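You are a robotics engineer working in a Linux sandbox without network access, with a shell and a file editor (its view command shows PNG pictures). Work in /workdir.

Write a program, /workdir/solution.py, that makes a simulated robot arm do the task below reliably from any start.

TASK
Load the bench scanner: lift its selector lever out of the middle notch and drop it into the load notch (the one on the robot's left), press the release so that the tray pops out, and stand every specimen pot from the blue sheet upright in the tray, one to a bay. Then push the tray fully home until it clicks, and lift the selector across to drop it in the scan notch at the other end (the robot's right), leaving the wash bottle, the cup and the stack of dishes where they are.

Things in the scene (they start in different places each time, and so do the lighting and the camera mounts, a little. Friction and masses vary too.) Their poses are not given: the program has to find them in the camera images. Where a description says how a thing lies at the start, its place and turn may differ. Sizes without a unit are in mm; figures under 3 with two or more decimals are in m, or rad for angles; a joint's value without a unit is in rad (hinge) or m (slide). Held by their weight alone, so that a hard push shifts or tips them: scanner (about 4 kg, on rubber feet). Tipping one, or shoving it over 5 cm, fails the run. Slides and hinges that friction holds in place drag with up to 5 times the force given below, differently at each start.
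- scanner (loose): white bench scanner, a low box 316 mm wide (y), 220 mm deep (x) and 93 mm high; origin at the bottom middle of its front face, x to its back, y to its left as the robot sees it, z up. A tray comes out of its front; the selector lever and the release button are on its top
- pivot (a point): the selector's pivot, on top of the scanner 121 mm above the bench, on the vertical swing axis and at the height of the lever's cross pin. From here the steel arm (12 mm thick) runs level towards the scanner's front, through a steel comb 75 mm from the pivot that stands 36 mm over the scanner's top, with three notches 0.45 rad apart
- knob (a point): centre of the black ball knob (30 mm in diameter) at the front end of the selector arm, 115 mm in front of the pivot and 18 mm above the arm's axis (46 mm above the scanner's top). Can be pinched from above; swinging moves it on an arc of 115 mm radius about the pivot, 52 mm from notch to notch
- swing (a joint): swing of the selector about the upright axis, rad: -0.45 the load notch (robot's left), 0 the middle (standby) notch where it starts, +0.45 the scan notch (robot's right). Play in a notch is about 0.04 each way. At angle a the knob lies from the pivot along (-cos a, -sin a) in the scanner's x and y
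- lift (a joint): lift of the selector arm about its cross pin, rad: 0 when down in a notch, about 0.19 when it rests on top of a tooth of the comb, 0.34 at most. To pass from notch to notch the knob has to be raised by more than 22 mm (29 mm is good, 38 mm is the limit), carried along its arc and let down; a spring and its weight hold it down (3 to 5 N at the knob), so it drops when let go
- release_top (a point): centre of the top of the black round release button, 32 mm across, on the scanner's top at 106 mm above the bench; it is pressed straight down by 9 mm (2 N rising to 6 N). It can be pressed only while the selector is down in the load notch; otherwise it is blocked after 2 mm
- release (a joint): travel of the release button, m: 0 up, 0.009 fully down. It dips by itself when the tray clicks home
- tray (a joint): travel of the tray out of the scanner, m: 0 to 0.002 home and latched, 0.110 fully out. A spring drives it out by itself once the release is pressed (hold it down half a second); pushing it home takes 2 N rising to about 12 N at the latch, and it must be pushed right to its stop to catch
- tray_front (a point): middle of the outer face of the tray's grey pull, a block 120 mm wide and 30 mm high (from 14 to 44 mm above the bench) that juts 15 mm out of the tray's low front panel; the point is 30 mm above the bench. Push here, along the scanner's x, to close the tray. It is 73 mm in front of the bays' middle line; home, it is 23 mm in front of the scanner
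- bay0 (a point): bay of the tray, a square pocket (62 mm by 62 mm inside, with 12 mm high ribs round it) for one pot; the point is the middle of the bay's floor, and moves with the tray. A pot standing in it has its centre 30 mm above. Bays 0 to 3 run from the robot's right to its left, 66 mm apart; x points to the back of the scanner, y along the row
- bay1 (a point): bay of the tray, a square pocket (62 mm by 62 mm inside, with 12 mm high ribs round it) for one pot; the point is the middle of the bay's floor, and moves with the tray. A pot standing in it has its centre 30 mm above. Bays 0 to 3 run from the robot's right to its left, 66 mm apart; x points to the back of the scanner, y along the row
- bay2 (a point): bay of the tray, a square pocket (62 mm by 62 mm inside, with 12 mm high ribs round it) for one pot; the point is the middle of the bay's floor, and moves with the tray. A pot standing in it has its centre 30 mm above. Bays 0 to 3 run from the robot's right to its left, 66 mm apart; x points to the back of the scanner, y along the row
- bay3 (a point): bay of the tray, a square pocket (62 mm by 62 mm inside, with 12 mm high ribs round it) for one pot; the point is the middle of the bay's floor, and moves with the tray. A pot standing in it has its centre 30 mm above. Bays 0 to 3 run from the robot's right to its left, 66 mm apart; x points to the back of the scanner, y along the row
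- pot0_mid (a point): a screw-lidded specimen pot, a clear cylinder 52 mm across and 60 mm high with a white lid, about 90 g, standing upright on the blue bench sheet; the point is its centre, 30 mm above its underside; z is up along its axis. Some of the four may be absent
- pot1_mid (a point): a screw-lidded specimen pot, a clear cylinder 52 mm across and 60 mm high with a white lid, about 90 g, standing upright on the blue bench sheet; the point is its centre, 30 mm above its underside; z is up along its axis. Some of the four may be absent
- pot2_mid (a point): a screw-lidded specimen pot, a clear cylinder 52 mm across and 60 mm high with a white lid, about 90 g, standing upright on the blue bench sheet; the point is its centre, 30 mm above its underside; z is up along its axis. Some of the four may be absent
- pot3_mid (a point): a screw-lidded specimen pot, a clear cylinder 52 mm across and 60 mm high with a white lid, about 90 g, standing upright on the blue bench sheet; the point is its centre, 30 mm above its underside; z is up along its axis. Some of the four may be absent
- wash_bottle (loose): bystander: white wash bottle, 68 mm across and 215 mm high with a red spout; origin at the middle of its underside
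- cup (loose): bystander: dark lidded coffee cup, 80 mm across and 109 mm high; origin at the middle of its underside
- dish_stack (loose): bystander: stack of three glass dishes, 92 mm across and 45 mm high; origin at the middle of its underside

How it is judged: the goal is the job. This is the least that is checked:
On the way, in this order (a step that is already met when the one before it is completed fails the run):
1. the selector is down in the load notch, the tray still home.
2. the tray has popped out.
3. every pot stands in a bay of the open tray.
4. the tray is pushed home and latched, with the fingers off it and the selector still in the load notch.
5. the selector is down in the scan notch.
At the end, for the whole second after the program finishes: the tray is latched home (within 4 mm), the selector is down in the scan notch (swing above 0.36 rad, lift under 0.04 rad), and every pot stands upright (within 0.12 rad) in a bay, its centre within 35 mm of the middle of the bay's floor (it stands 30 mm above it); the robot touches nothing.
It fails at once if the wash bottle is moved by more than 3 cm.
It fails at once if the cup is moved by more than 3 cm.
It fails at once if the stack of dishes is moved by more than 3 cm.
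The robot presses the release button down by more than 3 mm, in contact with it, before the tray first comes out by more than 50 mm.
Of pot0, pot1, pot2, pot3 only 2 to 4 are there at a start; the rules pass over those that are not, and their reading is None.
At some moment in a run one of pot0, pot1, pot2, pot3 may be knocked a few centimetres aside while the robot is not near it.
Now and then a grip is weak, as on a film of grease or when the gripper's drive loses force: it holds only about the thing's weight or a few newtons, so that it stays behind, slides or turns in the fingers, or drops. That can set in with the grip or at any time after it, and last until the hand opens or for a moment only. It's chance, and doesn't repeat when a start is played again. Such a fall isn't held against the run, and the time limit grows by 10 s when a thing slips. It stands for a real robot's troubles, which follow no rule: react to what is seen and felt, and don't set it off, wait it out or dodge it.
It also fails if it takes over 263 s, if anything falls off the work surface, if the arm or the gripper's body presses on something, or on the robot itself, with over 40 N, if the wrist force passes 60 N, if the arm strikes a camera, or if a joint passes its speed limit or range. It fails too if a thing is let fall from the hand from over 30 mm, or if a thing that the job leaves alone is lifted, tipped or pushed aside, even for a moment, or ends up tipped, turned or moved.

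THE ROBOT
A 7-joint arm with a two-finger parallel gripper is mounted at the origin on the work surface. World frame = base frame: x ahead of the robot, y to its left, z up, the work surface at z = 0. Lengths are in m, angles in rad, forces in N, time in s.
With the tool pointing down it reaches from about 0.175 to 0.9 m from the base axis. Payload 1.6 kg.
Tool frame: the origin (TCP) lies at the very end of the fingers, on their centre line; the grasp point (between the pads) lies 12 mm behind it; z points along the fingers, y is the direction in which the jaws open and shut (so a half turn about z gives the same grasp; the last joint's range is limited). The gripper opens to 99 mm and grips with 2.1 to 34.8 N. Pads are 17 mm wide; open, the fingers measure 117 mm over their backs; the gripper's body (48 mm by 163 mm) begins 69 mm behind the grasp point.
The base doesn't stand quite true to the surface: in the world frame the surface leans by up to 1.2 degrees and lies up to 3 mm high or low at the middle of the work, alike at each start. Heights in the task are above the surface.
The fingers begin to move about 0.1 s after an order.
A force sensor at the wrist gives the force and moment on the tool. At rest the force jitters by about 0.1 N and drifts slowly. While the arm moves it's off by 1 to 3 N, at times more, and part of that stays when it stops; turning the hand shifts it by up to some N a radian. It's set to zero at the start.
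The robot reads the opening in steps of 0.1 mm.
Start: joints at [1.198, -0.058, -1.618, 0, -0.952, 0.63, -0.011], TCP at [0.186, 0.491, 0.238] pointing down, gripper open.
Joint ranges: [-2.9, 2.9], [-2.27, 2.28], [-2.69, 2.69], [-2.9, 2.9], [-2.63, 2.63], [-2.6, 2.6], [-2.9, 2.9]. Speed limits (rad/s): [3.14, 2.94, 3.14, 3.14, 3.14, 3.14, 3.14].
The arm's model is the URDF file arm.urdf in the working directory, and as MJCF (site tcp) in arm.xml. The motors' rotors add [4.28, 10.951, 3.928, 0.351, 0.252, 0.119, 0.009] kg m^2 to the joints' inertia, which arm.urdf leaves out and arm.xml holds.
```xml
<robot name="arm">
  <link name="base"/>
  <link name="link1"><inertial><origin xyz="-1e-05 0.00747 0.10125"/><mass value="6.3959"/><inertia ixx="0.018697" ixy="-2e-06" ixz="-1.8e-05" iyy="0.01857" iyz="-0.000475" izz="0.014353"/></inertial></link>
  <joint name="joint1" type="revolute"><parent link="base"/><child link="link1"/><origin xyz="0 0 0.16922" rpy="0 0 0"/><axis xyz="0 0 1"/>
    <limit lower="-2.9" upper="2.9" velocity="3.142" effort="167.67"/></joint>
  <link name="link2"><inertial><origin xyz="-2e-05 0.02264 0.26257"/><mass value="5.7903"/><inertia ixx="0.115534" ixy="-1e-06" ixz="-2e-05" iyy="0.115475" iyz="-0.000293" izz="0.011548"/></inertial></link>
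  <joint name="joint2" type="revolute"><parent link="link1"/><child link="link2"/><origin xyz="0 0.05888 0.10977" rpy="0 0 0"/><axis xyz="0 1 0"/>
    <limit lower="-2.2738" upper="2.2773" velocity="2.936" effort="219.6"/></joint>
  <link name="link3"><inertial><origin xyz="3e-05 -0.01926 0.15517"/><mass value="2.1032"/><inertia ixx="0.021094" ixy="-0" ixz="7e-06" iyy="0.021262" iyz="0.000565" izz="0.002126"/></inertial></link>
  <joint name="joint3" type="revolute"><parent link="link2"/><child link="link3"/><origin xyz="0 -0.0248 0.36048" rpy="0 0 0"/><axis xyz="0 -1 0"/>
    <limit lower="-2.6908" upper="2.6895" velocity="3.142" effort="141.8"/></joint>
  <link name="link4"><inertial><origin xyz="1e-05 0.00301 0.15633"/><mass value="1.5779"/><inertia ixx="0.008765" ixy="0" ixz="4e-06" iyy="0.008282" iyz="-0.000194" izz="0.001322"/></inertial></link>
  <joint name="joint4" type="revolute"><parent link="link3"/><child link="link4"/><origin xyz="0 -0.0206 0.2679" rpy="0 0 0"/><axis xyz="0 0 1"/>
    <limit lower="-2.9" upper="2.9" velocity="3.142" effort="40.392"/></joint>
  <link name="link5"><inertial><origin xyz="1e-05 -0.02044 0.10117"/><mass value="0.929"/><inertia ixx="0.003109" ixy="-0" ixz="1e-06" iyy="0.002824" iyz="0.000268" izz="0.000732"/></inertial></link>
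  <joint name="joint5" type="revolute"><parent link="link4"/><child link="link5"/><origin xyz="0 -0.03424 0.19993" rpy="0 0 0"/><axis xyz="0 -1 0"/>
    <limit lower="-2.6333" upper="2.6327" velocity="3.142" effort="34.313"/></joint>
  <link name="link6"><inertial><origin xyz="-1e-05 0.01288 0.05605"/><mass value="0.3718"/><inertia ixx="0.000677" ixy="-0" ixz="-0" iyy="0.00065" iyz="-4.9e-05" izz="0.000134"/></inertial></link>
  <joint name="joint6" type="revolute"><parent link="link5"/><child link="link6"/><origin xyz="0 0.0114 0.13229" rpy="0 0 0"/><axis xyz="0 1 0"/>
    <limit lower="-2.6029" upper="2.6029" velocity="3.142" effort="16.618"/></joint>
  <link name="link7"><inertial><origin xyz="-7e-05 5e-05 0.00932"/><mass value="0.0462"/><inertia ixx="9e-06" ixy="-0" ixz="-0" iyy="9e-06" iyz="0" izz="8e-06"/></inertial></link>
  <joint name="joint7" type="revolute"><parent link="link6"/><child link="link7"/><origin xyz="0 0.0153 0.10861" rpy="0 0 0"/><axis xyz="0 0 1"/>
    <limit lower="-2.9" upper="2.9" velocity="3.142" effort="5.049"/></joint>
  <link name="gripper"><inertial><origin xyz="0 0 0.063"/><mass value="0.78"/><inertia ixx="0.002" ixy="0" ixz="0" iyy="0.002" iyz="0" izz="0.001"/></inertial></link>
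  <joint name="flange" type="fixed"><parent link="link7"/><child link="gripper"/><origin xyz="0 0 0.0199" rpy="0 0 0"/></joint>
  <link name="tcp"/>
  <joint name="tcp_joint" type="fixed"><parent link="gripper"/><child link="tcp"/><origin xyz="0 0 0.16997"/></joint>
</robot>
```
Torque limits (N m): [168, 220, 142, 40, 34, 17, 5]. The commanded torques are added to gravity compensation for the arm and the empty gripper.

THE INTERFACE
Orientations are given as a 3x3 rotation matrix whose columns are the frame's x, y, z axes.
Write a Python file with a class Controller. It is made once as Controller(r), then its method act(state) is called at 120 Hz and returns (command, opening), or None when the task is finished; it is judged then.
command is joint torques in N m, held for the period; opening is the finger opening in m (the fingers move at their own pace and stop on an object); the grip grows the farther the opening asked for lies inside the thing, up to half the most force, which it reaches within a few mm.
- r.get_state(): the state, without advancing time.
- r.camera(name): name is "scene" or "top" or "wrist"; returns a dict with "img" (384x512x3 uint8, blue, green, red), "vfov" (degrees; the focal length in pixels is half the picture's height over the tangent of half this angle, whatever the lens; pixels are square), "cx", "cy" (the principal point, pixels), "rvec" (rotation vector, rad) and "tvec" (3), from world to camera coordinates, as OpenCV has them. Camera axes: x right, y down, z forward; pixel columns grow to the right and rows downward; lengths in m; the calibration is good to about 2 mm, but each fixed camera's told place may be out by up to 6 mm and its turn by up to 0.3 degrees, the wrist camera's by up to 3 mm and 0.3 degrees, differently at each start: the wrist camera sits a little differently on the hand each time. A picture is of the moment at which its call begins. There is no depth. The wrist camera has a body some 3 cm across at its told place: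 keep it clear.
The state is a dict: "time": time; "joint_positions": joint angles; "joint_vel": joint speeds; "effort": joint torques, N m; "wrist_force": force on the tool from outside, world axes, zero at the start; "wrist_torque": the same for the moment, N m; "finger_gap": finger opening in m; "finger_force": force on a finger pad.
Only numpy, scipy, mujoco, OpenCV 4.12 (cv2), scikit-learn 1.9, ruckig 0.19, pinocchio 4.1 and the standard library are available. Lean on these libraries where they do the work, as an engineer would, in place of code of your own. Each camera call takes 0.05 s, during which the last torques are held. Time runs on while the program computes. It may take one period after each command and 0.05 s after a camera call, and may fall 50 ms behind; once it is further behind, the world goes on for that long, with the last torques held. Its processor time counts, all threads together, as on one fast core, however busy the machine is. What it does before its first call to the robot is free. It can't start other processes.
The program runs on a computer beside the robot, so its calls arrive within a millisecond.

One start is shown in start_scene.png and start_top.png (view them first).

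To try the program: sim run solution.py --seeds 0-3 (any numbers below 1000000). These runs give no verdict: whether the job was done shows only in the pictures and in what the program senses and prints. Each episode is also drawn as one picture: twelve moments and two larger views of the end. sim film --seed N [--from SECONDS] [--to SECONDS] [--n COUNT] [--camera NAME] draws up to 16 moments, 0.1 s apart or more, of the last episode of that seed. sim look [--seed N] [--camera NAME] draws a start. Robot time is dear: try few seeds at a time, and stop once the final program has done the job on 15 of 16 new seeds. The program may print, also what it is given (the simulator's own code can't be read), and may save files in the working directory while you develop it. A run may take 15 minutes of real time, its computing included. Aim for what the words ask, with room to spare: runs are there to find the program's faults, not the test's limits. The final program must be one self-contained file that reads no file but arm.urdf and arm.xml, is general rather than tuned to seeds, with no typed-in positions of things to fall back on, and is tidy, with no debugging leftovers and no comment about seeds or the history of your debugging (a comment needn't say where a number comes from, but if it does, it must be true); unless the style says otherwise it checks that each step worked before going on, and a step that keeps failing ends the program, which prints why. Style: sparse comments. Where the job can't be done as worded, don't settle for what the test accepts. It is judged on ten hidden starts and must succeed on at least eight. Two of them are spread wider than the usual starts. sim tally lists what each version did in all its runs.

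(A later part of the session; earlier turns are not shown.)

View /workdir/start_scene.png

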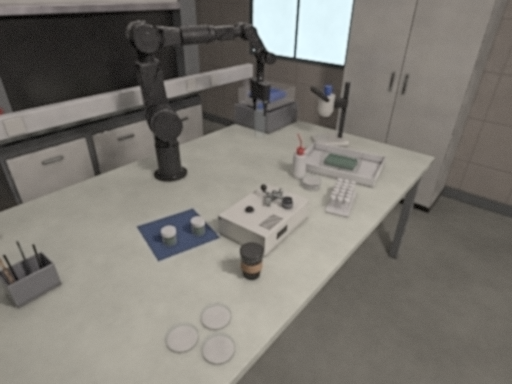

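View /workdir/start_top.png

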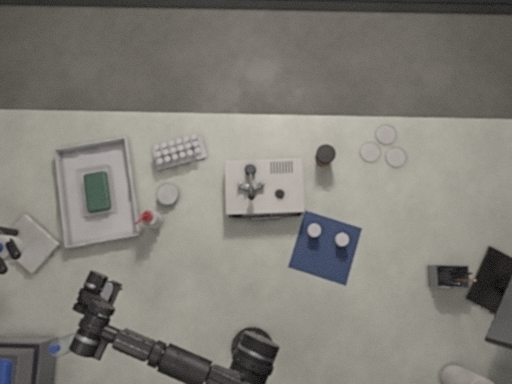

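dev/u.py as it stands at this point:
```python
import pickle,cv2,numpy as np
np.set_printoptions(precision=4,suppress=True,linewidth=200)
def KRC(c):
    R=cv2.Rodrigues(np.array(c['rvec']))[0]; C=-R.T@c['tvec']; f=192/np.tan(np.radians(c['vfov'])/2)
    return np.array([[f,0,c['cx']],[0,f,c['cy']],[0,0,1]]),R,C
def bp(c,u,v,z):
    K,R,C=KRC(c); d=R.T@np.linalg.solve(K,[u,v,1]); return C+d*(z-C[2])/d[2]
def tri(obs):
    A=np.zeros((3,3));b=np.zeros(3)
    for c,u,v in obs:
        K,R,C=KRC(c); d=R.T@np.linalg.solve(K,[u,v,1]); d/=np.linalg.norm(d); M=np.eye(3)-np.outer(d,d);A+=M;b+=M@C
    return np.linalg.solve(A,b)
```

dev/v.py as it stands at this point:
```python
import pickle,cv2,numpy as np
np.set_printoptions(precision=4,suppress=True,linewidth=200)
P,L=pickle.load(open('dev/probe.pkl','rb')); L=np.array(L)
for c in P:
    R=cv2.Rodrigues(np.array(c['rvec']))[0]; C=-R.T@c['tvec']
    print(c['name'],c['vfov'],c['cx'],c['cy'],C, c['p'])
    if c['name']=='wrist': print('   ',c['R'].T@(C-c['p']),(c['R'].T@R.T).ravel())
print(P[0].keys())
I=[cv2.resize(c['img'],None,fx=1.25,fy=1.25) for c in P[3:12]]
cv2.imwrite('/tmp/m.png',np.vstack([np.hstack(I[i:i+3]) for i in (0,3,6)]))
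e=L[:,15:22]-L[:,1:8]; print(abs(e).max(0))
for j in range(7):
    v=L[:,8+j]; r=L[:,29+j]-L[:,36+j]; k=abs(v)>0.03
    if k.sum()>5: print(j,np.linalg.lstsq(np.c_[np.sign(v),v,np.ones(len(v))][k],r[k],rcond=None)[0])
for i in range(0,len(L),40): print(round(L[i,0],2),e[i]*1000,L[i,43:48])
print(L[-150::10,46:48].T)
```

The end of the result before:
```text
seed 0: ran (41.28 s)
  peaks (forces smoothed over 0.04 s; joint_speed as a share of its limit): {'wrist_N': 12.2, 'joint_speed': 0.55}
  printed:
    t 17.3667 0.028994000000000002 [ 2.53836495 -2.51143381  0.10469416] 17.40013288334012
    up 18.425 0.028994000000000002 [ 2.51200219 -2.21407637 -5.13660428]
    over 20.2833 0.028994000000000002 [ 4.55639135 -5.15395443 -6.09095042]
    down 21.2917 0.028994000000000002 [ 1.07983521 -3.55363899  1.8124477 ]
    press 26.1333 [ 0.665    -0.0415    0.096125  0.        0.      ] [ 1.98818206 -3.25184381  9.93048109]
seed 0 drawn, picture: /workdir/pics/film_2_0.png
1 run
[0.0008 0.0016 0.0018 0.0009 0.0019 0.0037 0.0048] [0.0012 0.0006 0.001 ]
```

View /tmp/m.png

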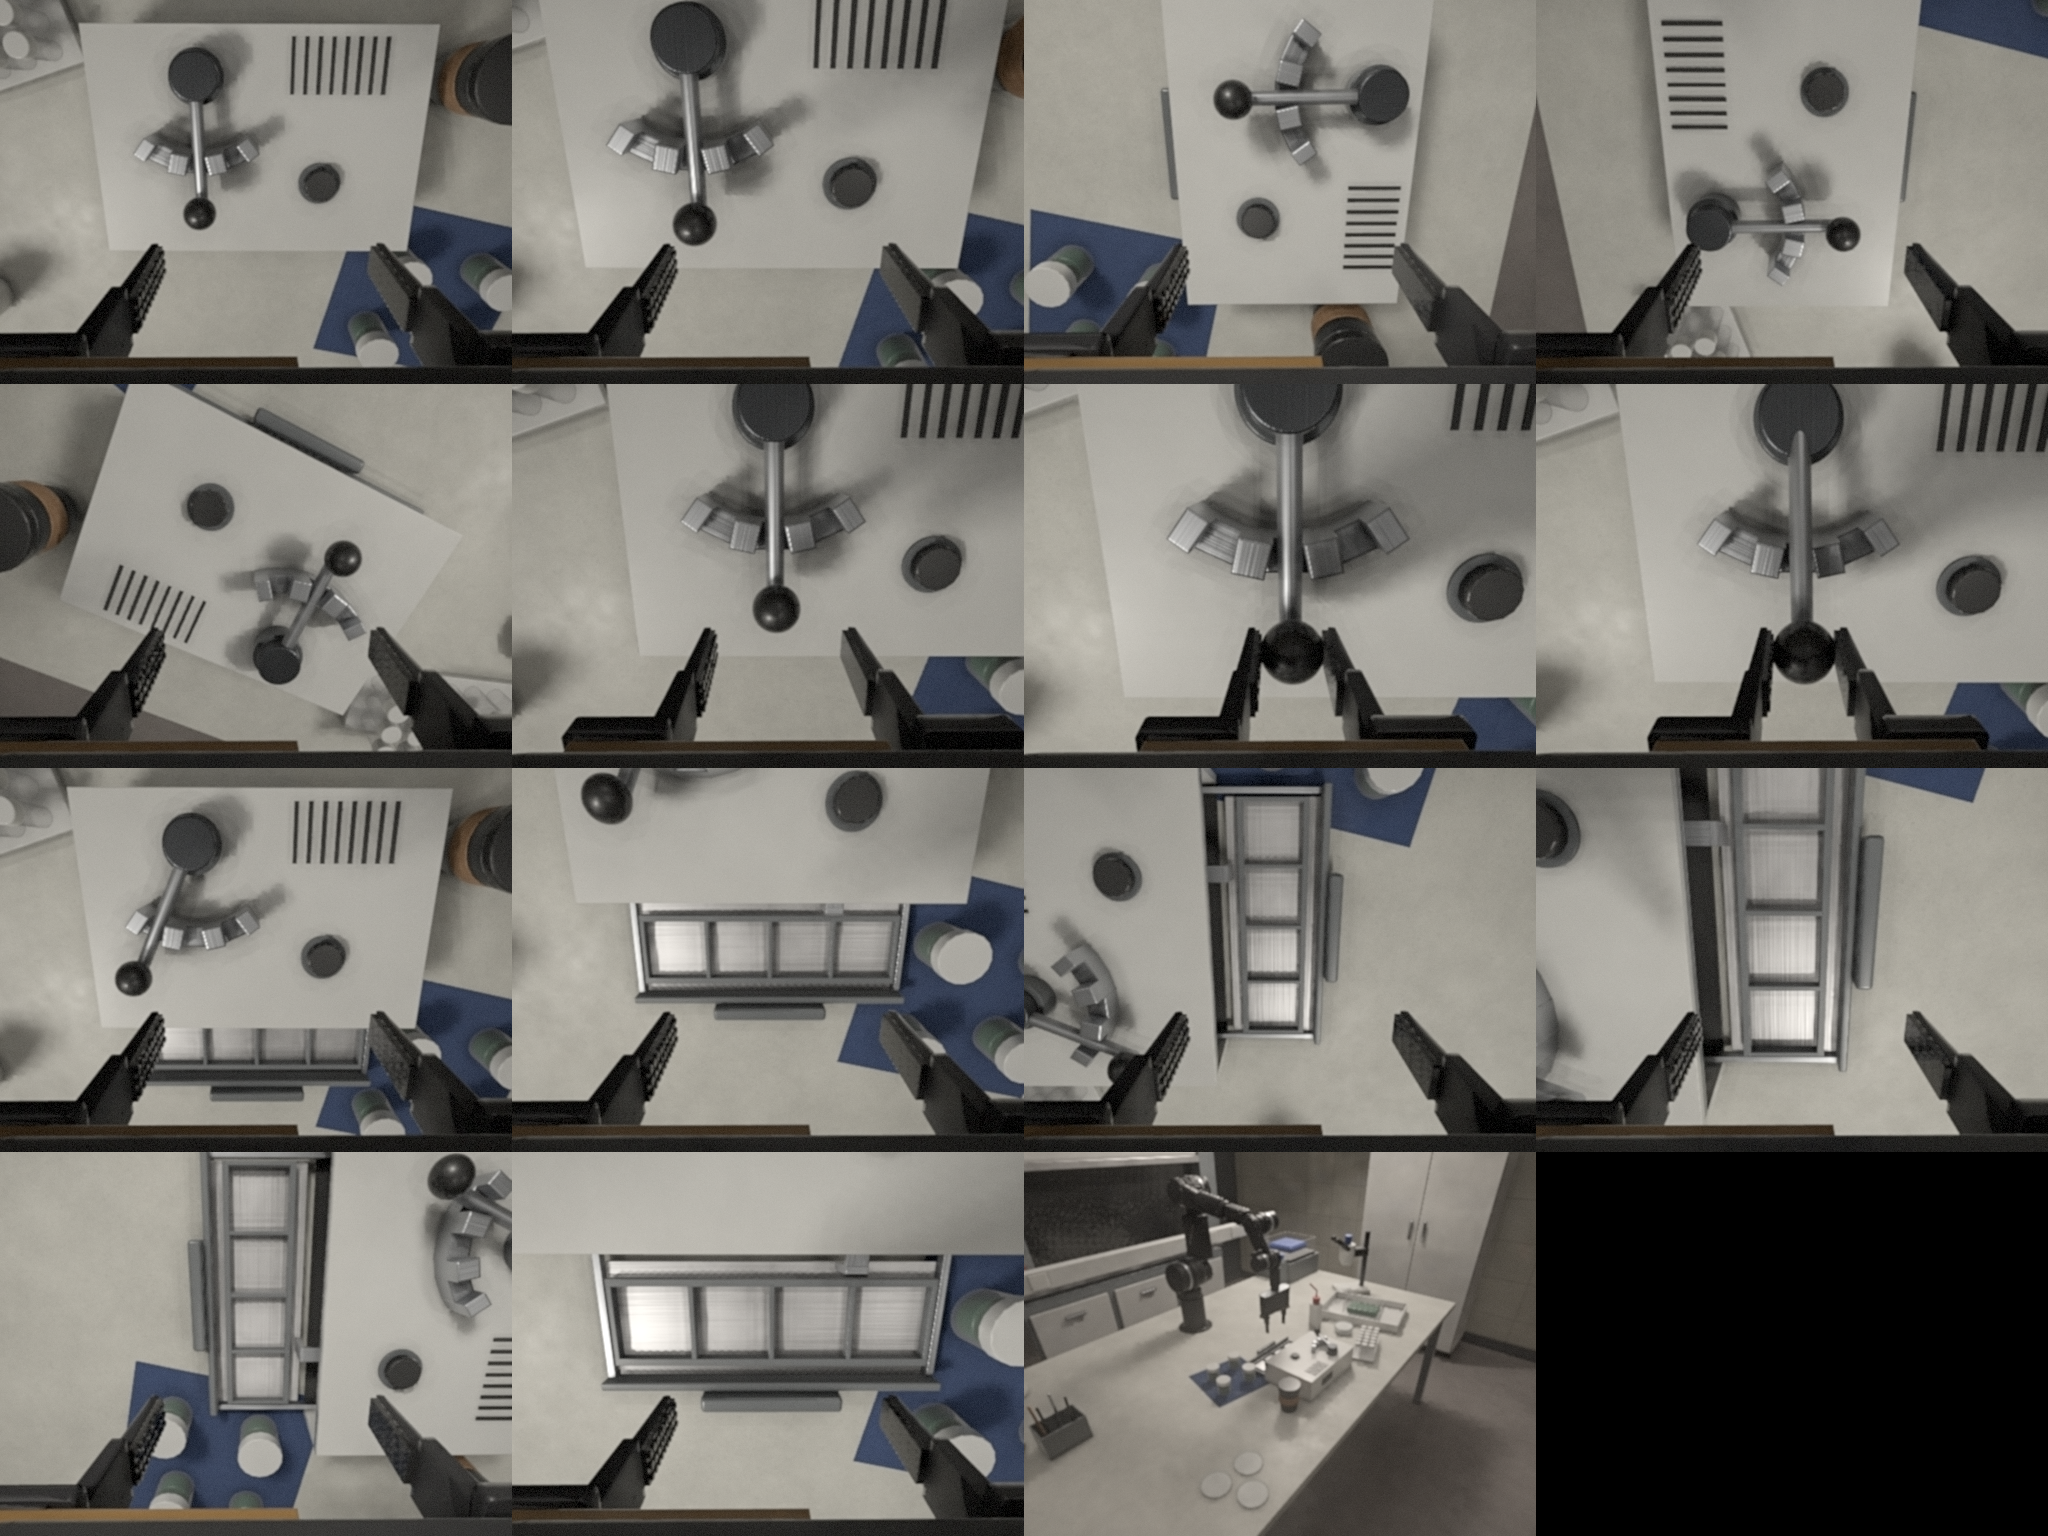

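```bash
cd /workdir && cat >> dev/u.py <<'E'
def ortho(c,x0,x1,y0,y1,z,res):
    K,R,C=KRC(c); X,Y=np.meshgrid(np.arange(x1,x0,-res),np.arange(y1,y0,-res),indexing='ij')
    p=(np.stack([X,Y,X*0+z],-1)-C)@R.T@K.T
    return cv2.remap(c['img'],(p[...,0]/p[...,2]).astype('f4'),(p[...,1]/p[...,2]).astype('f4'),cv2.INTER_CUBIC)
E
python -c "
import sys;sys.path.insert(0,'dev')
from u import *
P,L=pickle.load(open('dev/probe2.pkl','rb'))
I=[ortho(P[i],.56,.83,-.16,.19,.093,.0004) for i in (0,2,3,4)]
cv2.imwrite('/tmp/m.png',np.vstack([np.hstack(I[:2]),np.hstack(I[2:])]))
I=[ortho(P[i],.44,.62,-.16,.19,.02,.0004) for i in (9,10,11,12,13,13)]
cv2.imwrite('/tmp/n.png',np.vstack([np.hstack(I[:2]),np.hstack(I[2:4]),np.hstack(I[4:])]))
"
```

View /tmp/m.png

View /tmp/n.png

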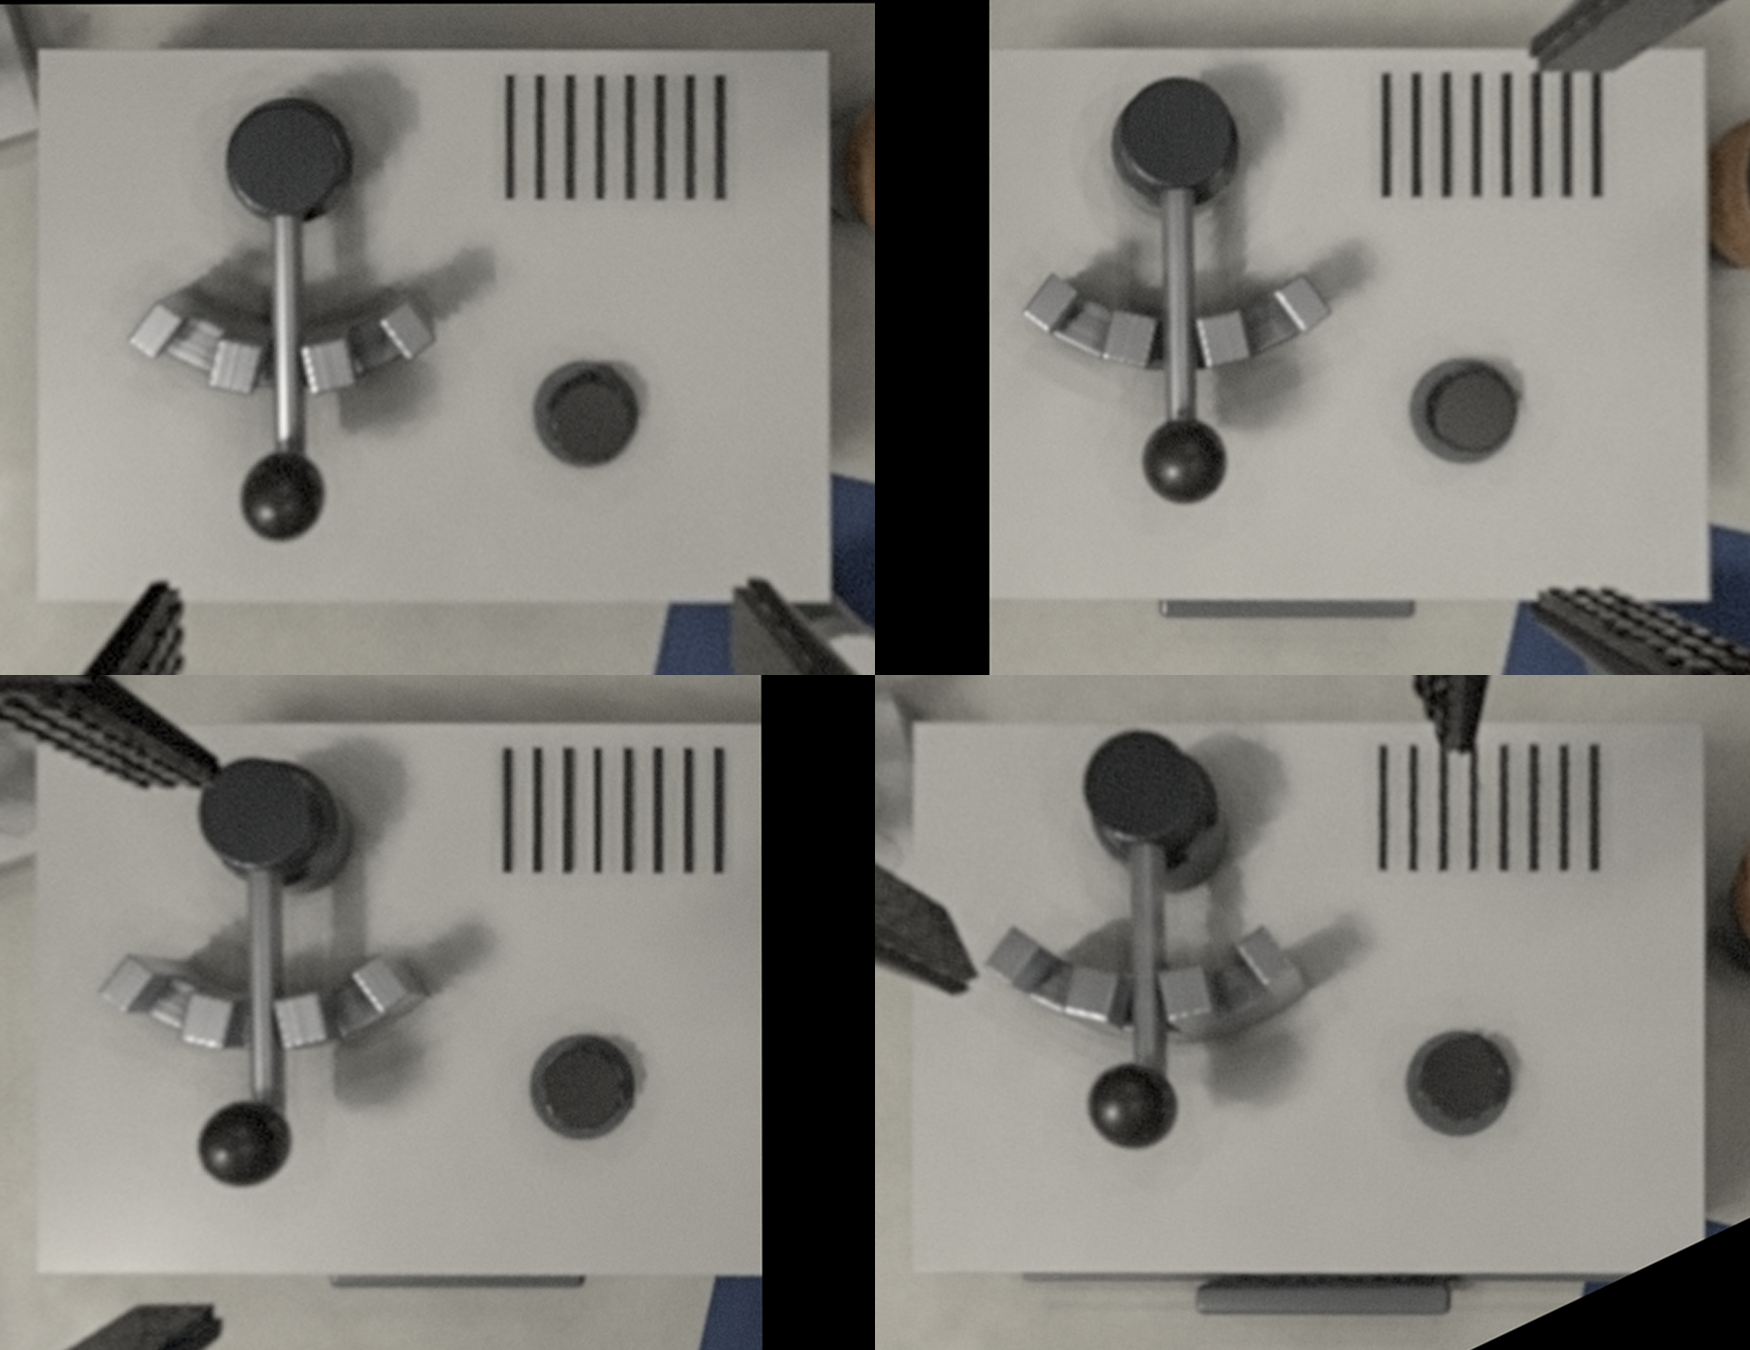

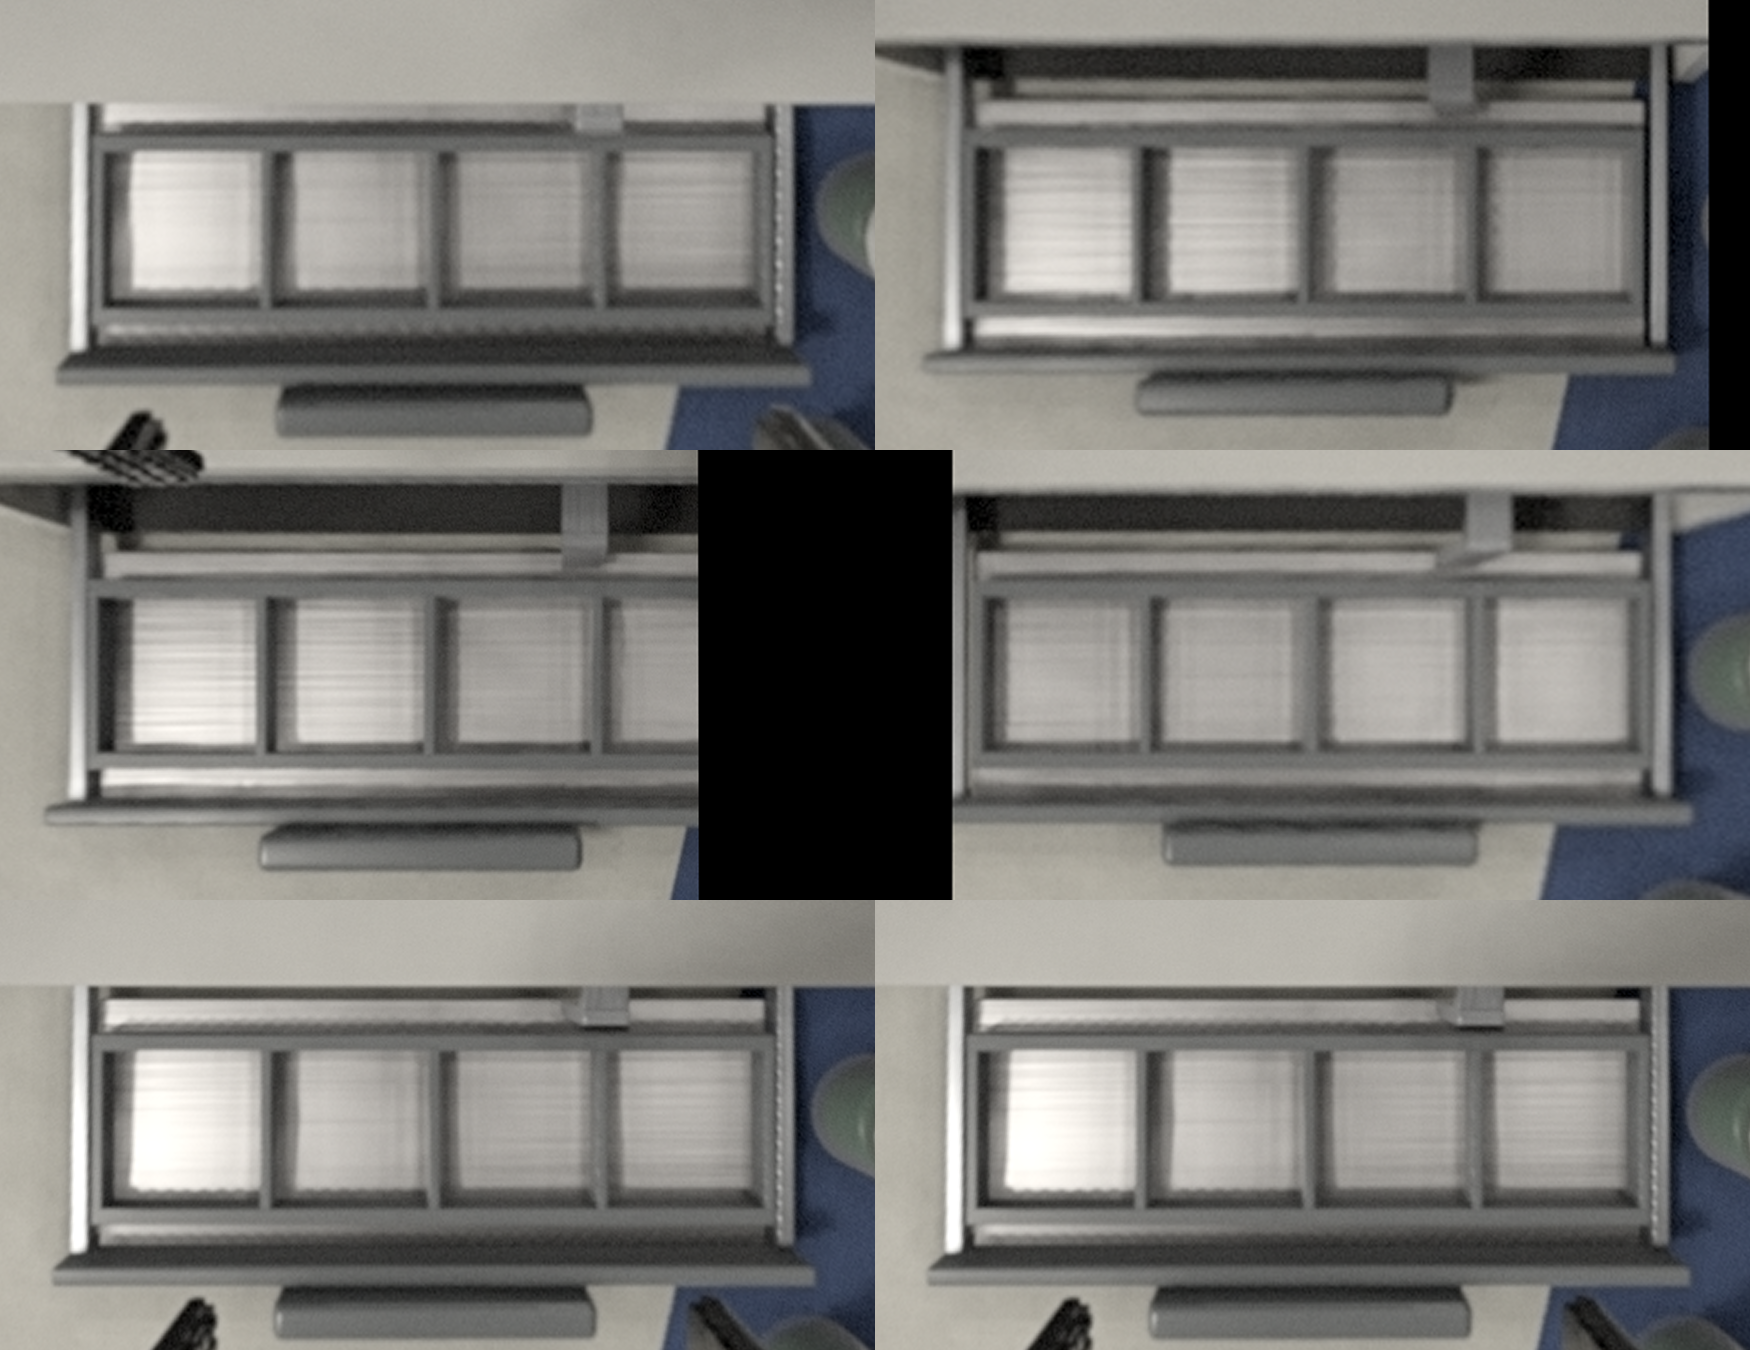

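```bash
cd /workdir && cat > dev/vis.py <<'E'

def unit(v):
    return v / np.linalg.norm(v, axis=-1, keepdims=True)


def rotation(vector):
    return cv2.Rodrigues(np.asarray(vector, float))[0]


class Frame:
    def __init__(self, origin, R):
        self.origin, self.R = np.asarray(origin, float), R

    def world(self, local):
        return np.asarray(local) @ self.R.T + self.origin

    def local(self, world):
        return (np.asarray(world) - self.origin) @ self.R

    def shifted(self, x):
        """Moved by x[:3] and turned by x[3:], both in its own axes."""
        return Frame(self.world(x[:3]), self.R @ rotation(x[3:]))

    @property
    def yaw(self):
        return np.arctan2(self.R[1, 0], self.R[0, 0])


class View:
    def __init__(self, shot, mount=np.zeros(6)):
        self.colour = shot["img"]
        self.grey = cv2.cvtColor(self.colour, cv2.COLOR_BGR2GRAY).astype(np.float32)
        self.smooth = cv2.GaussianBlur(self.grey, (0, 0), 0.8)
        f = self.grey.shape[0] / 2 / np.tan(np.radians(shot["vfov"]) / 2)
        self.K = np.array([[f, 0, shot["cx"]], [0, f, shot["cy"]], [0, 0, 1]])
        R = rotation(shot["rvec"]).T
        self.told = Frame(-R @ np.asarray(shot["tvec"]), R)
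        self.eye = self.told.shifted(mount)

    def project(self, points, eye=None):
        p = (eye or self.eye).local(points) @ self.K.T
        return p[..., :2] / p[..., 2:]

    def sample(self, pixels, image=None):
        pixels = pixels.astype(np.float32)
        return cv2.remap(self.smooth if image is None else image, pixels[..., 0], pixels[..., 1],
                         cv2.INTER_LINEAR, borderMode=cv2.BORDER_REPLICATE)

    def inside(self, pixels, margin=3):
        return np.all((pixels > margin) & (pixels < np.array(self.grey.shape[::-1]) - margin), axis=-1)

    def plan(self, frame, corner, size, step, image=None):
        """Picture of a plane of the frame: columns run along x and rows along y, starting at corner."""
        axes = np.c_[frame.R[:, :2] * step, frame.world(corner) - self.eye.origin]
        return cv2.warpPerspective(self.smooth if image is None else image, self.K @ self.eye.R.T @ axes,
                                   (round(size[0] / step), round(size[1] / step)),
                                   flags=cv2.INTER_LINEAR | cv2.WARP_INVERSE_MAP, borderMode=cv2.BORDER_REPLICATE)

    def edges(self, points, tangents, reach, signed=True):
        """Nearest strong edge to each model point. If signed, it is dark on the left of the tangent seen from above."""
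        pixels = self.project(points)
        along = unit(self.project(points + 1e-4 * tangents) - pixels)
        normals = along[:, ::-1] * [-1, 1]
        offsets = np.arange(-reach - 1, reach + 1.1, 0.5)
        profile = self.sample(pixels[:, None] + offsets[:, None] * normals[:, None])
        slope = profile[:, 2:] - profile[:, :-2]
        slope = slope if signed else abs(slope)
        best = slope[:, 1:-1].argmax(1) + 1
        a, b, c = (slope[np.arange(len(best)), best + k] for k in (-1, 0, 1))
        found = offsets[best + 1] + 0.25 * (a - c) / np.minimum(a - 2 * b + c, -1e-3)
        good = (b > 2.5) & (b >= a) & (b >= c) & self.inside(pixels)
        return pixels + found[:, None] * normals, normals * good[:, None]


def ring(centre, radius, axis=(0, 0, 1), count=40):
    """Points and tangents, anticlockwise about the axis."""
    axis = unit(np.asarray(axis, float))
    u = unit(np.cross(axis, [0.01, 0.02, 1] if abs(axis[2]) < 0.7 else [1, 0, 0]))
    v = np.cross(axis, u)
    a = np.linspace(0, 2 * np.pi, count, endpoint=False)[:, None]
    return centre + radius * (np.cos(a) * u + np.sin(a) * v), np.cos(a) * v - np.sin(a) * u


def outline(x0, x1, y0, y1, z, spacing):
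    """Points and tangents, anticlockwise round a level rectangle."""
    corners = np.array([[x0, y0, z], [x1, y0, z], [x1, y1, z], [x0, y1, z]])
    points, tangents = [], []
    for a, b in zip(corners, np.roll(corners, -1, 0)):
        count = int(np.ceil(np.linalg.norm(b - a) / spacing))
        points += [a + (b - a) * (i + 0.5) / count for i in range(count)]
        tangents += [unit(b - a)] * count
    return np.array(points), np.array(tangents)


def fit_edges(views, model, x, spread, reaches, signed=True, calibrate=False):
    """Fit x so that model(x, view) lies on edges; spread is how far x is expected to change.
    With calibrate, x[-6:] corrects the camera mount. Returns x and the share of points that match."""
    x0, spread = np.array(x, float), np.array(spread, float)
    change = np.zeros(len(x0))

    def misses(change):
        x = x0 + change * spread
        return np.concatenate([
            ((view.project(model(x, view)[0], view.told.shifted(x[-6:]) if calibrate else None) - found) * normals).sum(1)
            for view, (found, normals) in zip(views, matches)])

    for reach in reaches:
        matches = [view.edges(*model(x0 + change * spread, view), reach, signed) for view in views]
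        for _ in range(4):
            r = misses(change)
            J = np.array([misses(change + 1e-3 * e) - r for e in np.eye(len(x0))]).T / 1e-3
            weighted = J.T / (1 + (r / (0.3 + 0.1 * reach)) ** 2)
            change -= np.linalg.solve(weighted @ J + np.eye(len(x0)), weighted @ r + change)
            yield
        if calibrate:
            for view in views:
                view.eye = view.told.shifted((x0 + change * spread)[-6:])
    seen = np.concatenate([normals.any(1) for _, normals in matches])
    return x0 + change * spread, np.mean(seen & (abs(misses(change)) < 1))


# The scanner, in its own frame.
DEPTH, HALF_WIDTH, TOP = 0.220, 0.158, 0.093
PIVOT = np.array([0.175, 0.054, 0.121])
BUTTON = np.array([0.075, -0.060, 0.106])
BEZEL_RADIUS, KNOB_RADIUS = 0.021, 0.015
VENTS = [(0.160, 0.210, y - 0.002, y + 0.002) for y in -0.030 - 0.012 * np.arange(8)]
MARKS = [np.vstack(part) for part in zip(ring([*BUTTON[:2], TOP + 0.002], BEZEL_RADIUS, count=60),
                                         *[outline(*vent, TOP, 0.013) for vent in VENTS])]
RIM = outline(0, DEPTH, -HALF_WIDTH, HALF_WIDTH, TOP, 0.012)


def knob_at(swing, lift):
    reach = 0.115 * np.cos(lift) - 0.018 * np.sin(lift)
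    return PIVOT + [-reach * np.cos(swing), -reach * np.sin(swing), 0.115 * np.sin(lift) + 0.018 * np.cos(lift)]


def scanner_template(eye, step):
    """The scanner's top as seen from eye, drawn in the plane of that top."""
    fine = step / 4
    image = np.ones((4 * round(2 * HALF_WIDTH / step), 4 * round(DEPTH / step)), np.float32)

    def pixel(p):
        p = eye + (np.asarray(p) - eye) * (TOP - eye[2]) / (p[2] - eye[2])
        return round(p[0] / fine + 1.5), round((p[1] + HALF_WIDTH) / fine + 1.5)

    for x0, x1, y0, y1 in VENTS:
        cv2.rectangle(image, pixel([x0, y0, TOP]), pixel([x1, y1, TOP]), 0.3, -1)
    comb = [pixel(PIVOT - [0.075 * np.cos(a), 0.075 * np.sin(a), 0]) for a in np.linspace(-0.65, 0.65, 9)]
    cv2.polylines(image, [np.array(comb)], False, 0.65, round(0.018 / fine))
    cv2.line(image, pixel(PIVOT), pixel(knob_at(0, 0)), 0.65, round(0.012 / fine))
    for centre, radius in ((PIVOT, 0.024), (BUTTON, BEZEL_RADIUS), (knob_at(0, 0), KNOB_RADIUS)):
        cv2.circle(image, pixel(centre), round(radius / fine), 0.25, -1)
    return cv2.GaussianBlur(cv2.resize(image, None, fx=0.25, fy=0.25, interpolation=cv2.INTER_AREA), (0, 0), 1)


def search_scanner(view, centre, span, yaws, step):
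    best = (-1, None)
    for yaw in yaws:
        frame = Frame(centre, rot_z(yaw))
        plan = view.plan(frame, [-span, -span - HALF_WIDTH, TOP], [2 * span + DEPTH, 2 * (span + HALF_WIDTH)], step)
        match = cv2.matchTemplate(plan, scanner_template(frame.local(view.eye.origin), step), cv2.TM_CCOEFF_NORMED)
        _, score, _, cell = cv2.minMaxLoc(match)
        if score > best[0]:
            best = (score, Frame(frame.world([*(np.array(cell) * step - span), 0]), frame.R))
        yield
    return best

E
cat dev/core.py dev/vis.py > dev/lib.py; cat > dev/t1.py <<'E'
import sys;sys.path.insert(0,'dev')
from lib import *
from u import *
import time
def run(g):
    t=time.process_time();n=0
    try:
        while True: next(g);n+=1
    except StopIteration as e:
        print('  ms/yield',(time.process_time()-t)*1000/max(n,1),n); return e.value
cv2.setNumThreads(1)
P0,_=pickle.load(open('dev/probe.pkl','rb'));P,_=pickle.load(open('dev/probe2.pkl','rb'))
top=View(P0[0])
sc,F=run(search_scanner(top,[.5,0,0],.45,np.arange(-1.2,1.21,.06),.005));print(sc,F.origin,F.yaw)
V=[View(p) for p in P]
sc,F=run(search_scanner(V[0],F.origin,.04,F.yaw+np.arange(-.1,.11,.02),.002));print(sc,F.origin,F.yaw)
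def model(x,v):
    G=F.shifted(x[:6]); return G.world(MARKS[0]),MARKS[1]@G.R.T
for idx in ([0,2,3],[0,1,2,3,4]):
  V=[View(p) for p in P]
  x,sh=run(fit_edges([V[i] for i in idx],model,np.zeros(12),[.01]*3+[.02]*3+[.002,.002,.001]+[.004]*3,[5,3,2,2],calibrate=True)); print(x,sh)
G=F.shifted(x[:6]);mount=x[6:]; print(G.origin,G.R)
V=[View(p,mount) for p in P]
def fit(name,idx,f,x0,sp,signed=True,r=[4,3,2,2]):
    def m(x,v):
        p,t=f(x,v); return G.world(p),t@G.R.T
    print(name,*run(fit_edges([V[i] for i in idx],m,x0,sp,r,signed)))
fit('rim',[0,1,2,3,4],lambda x,v:outline(x[0],x[1],x[2],x[3],x[4],.0123),[0,.22,-.158,.158,TOP],[.003]*5,False)
fit('bezel',[0,1,2,3,4],lambda x,v:ring(x[:3],x[3]),[.075,-.06,.095,.021],[.003]*4)
for idx in ([0,1,2,3,4],[8,9,12]):
  fit('knob',idx,lambda x,v:ring(x[:3],x[3],G.local(v.eye.origin)-x[:3]),[*knob_at(0 if idx[0]==0 else -.45,0),.015],[.003]*4)
fit('cap',[0,1,2,3,4],lambda x,v:ring(x[:3],x[3]),[.175,.054,.133,.02],[.003]*4)
pickle.dump((G.origin,G.R,mount),open('dev/g.pkl','wb'))
I=[]
for z in (.024,):
  for i in (9,10,11,12,13,13):
    I.append(cv2.flip(cv2.transpose(V[i].plan(G,[-.15,-.175,z],[.17,.35],.0004,V[i].colour)),-1))
cv2.imwrite('/tmp/n.png',np.vstack([np.hstack(I[:2]),np.hstack(I[2:4]),np.hstack(I[4:])]))
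E
python dev/t1.py
```

View /tmp/n.png

```text
  ms/yield 1.059922756097559 41
0.8382460474967957 [0.59  0.015 0.   ] 1.1102230246251565e-15
  ms/yield 1.6341403636363645 11
0.7293245196342468 [0.592 0.015 0.   ] 1.124100812432971e-15
  ms/yield 1.3819541875000063 16
[-0.0011  0.0013  0.0003 -0.0039  0.0011 -0.0023 -0.001  -0.0004 -0.      0.0007  0.0025  0.0007] 0.9928571428571429
  ms/yield 2.215919812499995 16
[-0.001   0.0012  0.0004 -0.0046  0.0009 -0.0017 -0.0011 -0.0003 -0.      0.0009  0.0031  0.0005] 0.9585714285714285
[0.591  0.0162 0.0004] [[ 1.      0.0017  0.0009]
 [-0.0017  1.      0.0046]
 [-0.0009 -0.0046  1.    ]]
  ms/yield 8.134991874999997 16
rim [-0.0008  0.2197 -0.1579  0.1588  0.0925] 0.7431818181818182
  ms/yield 1.7459094374999984 16
bezel [ 0.075  -0.06    0.0949  0.021 ] 0.985
  ms/yield 1.7702976249999862 16
knob [0.06   0.0525 0.1397 0.0141] 1.0
  ms/yield 1.0889508749999943 16
knob [0.0703 0.1032 0.1397 0.0143] 0.925
  ms/yield 1.7611556875000018 16
cap [0.1746 0.055  0.128  0.0201] 0.49
```

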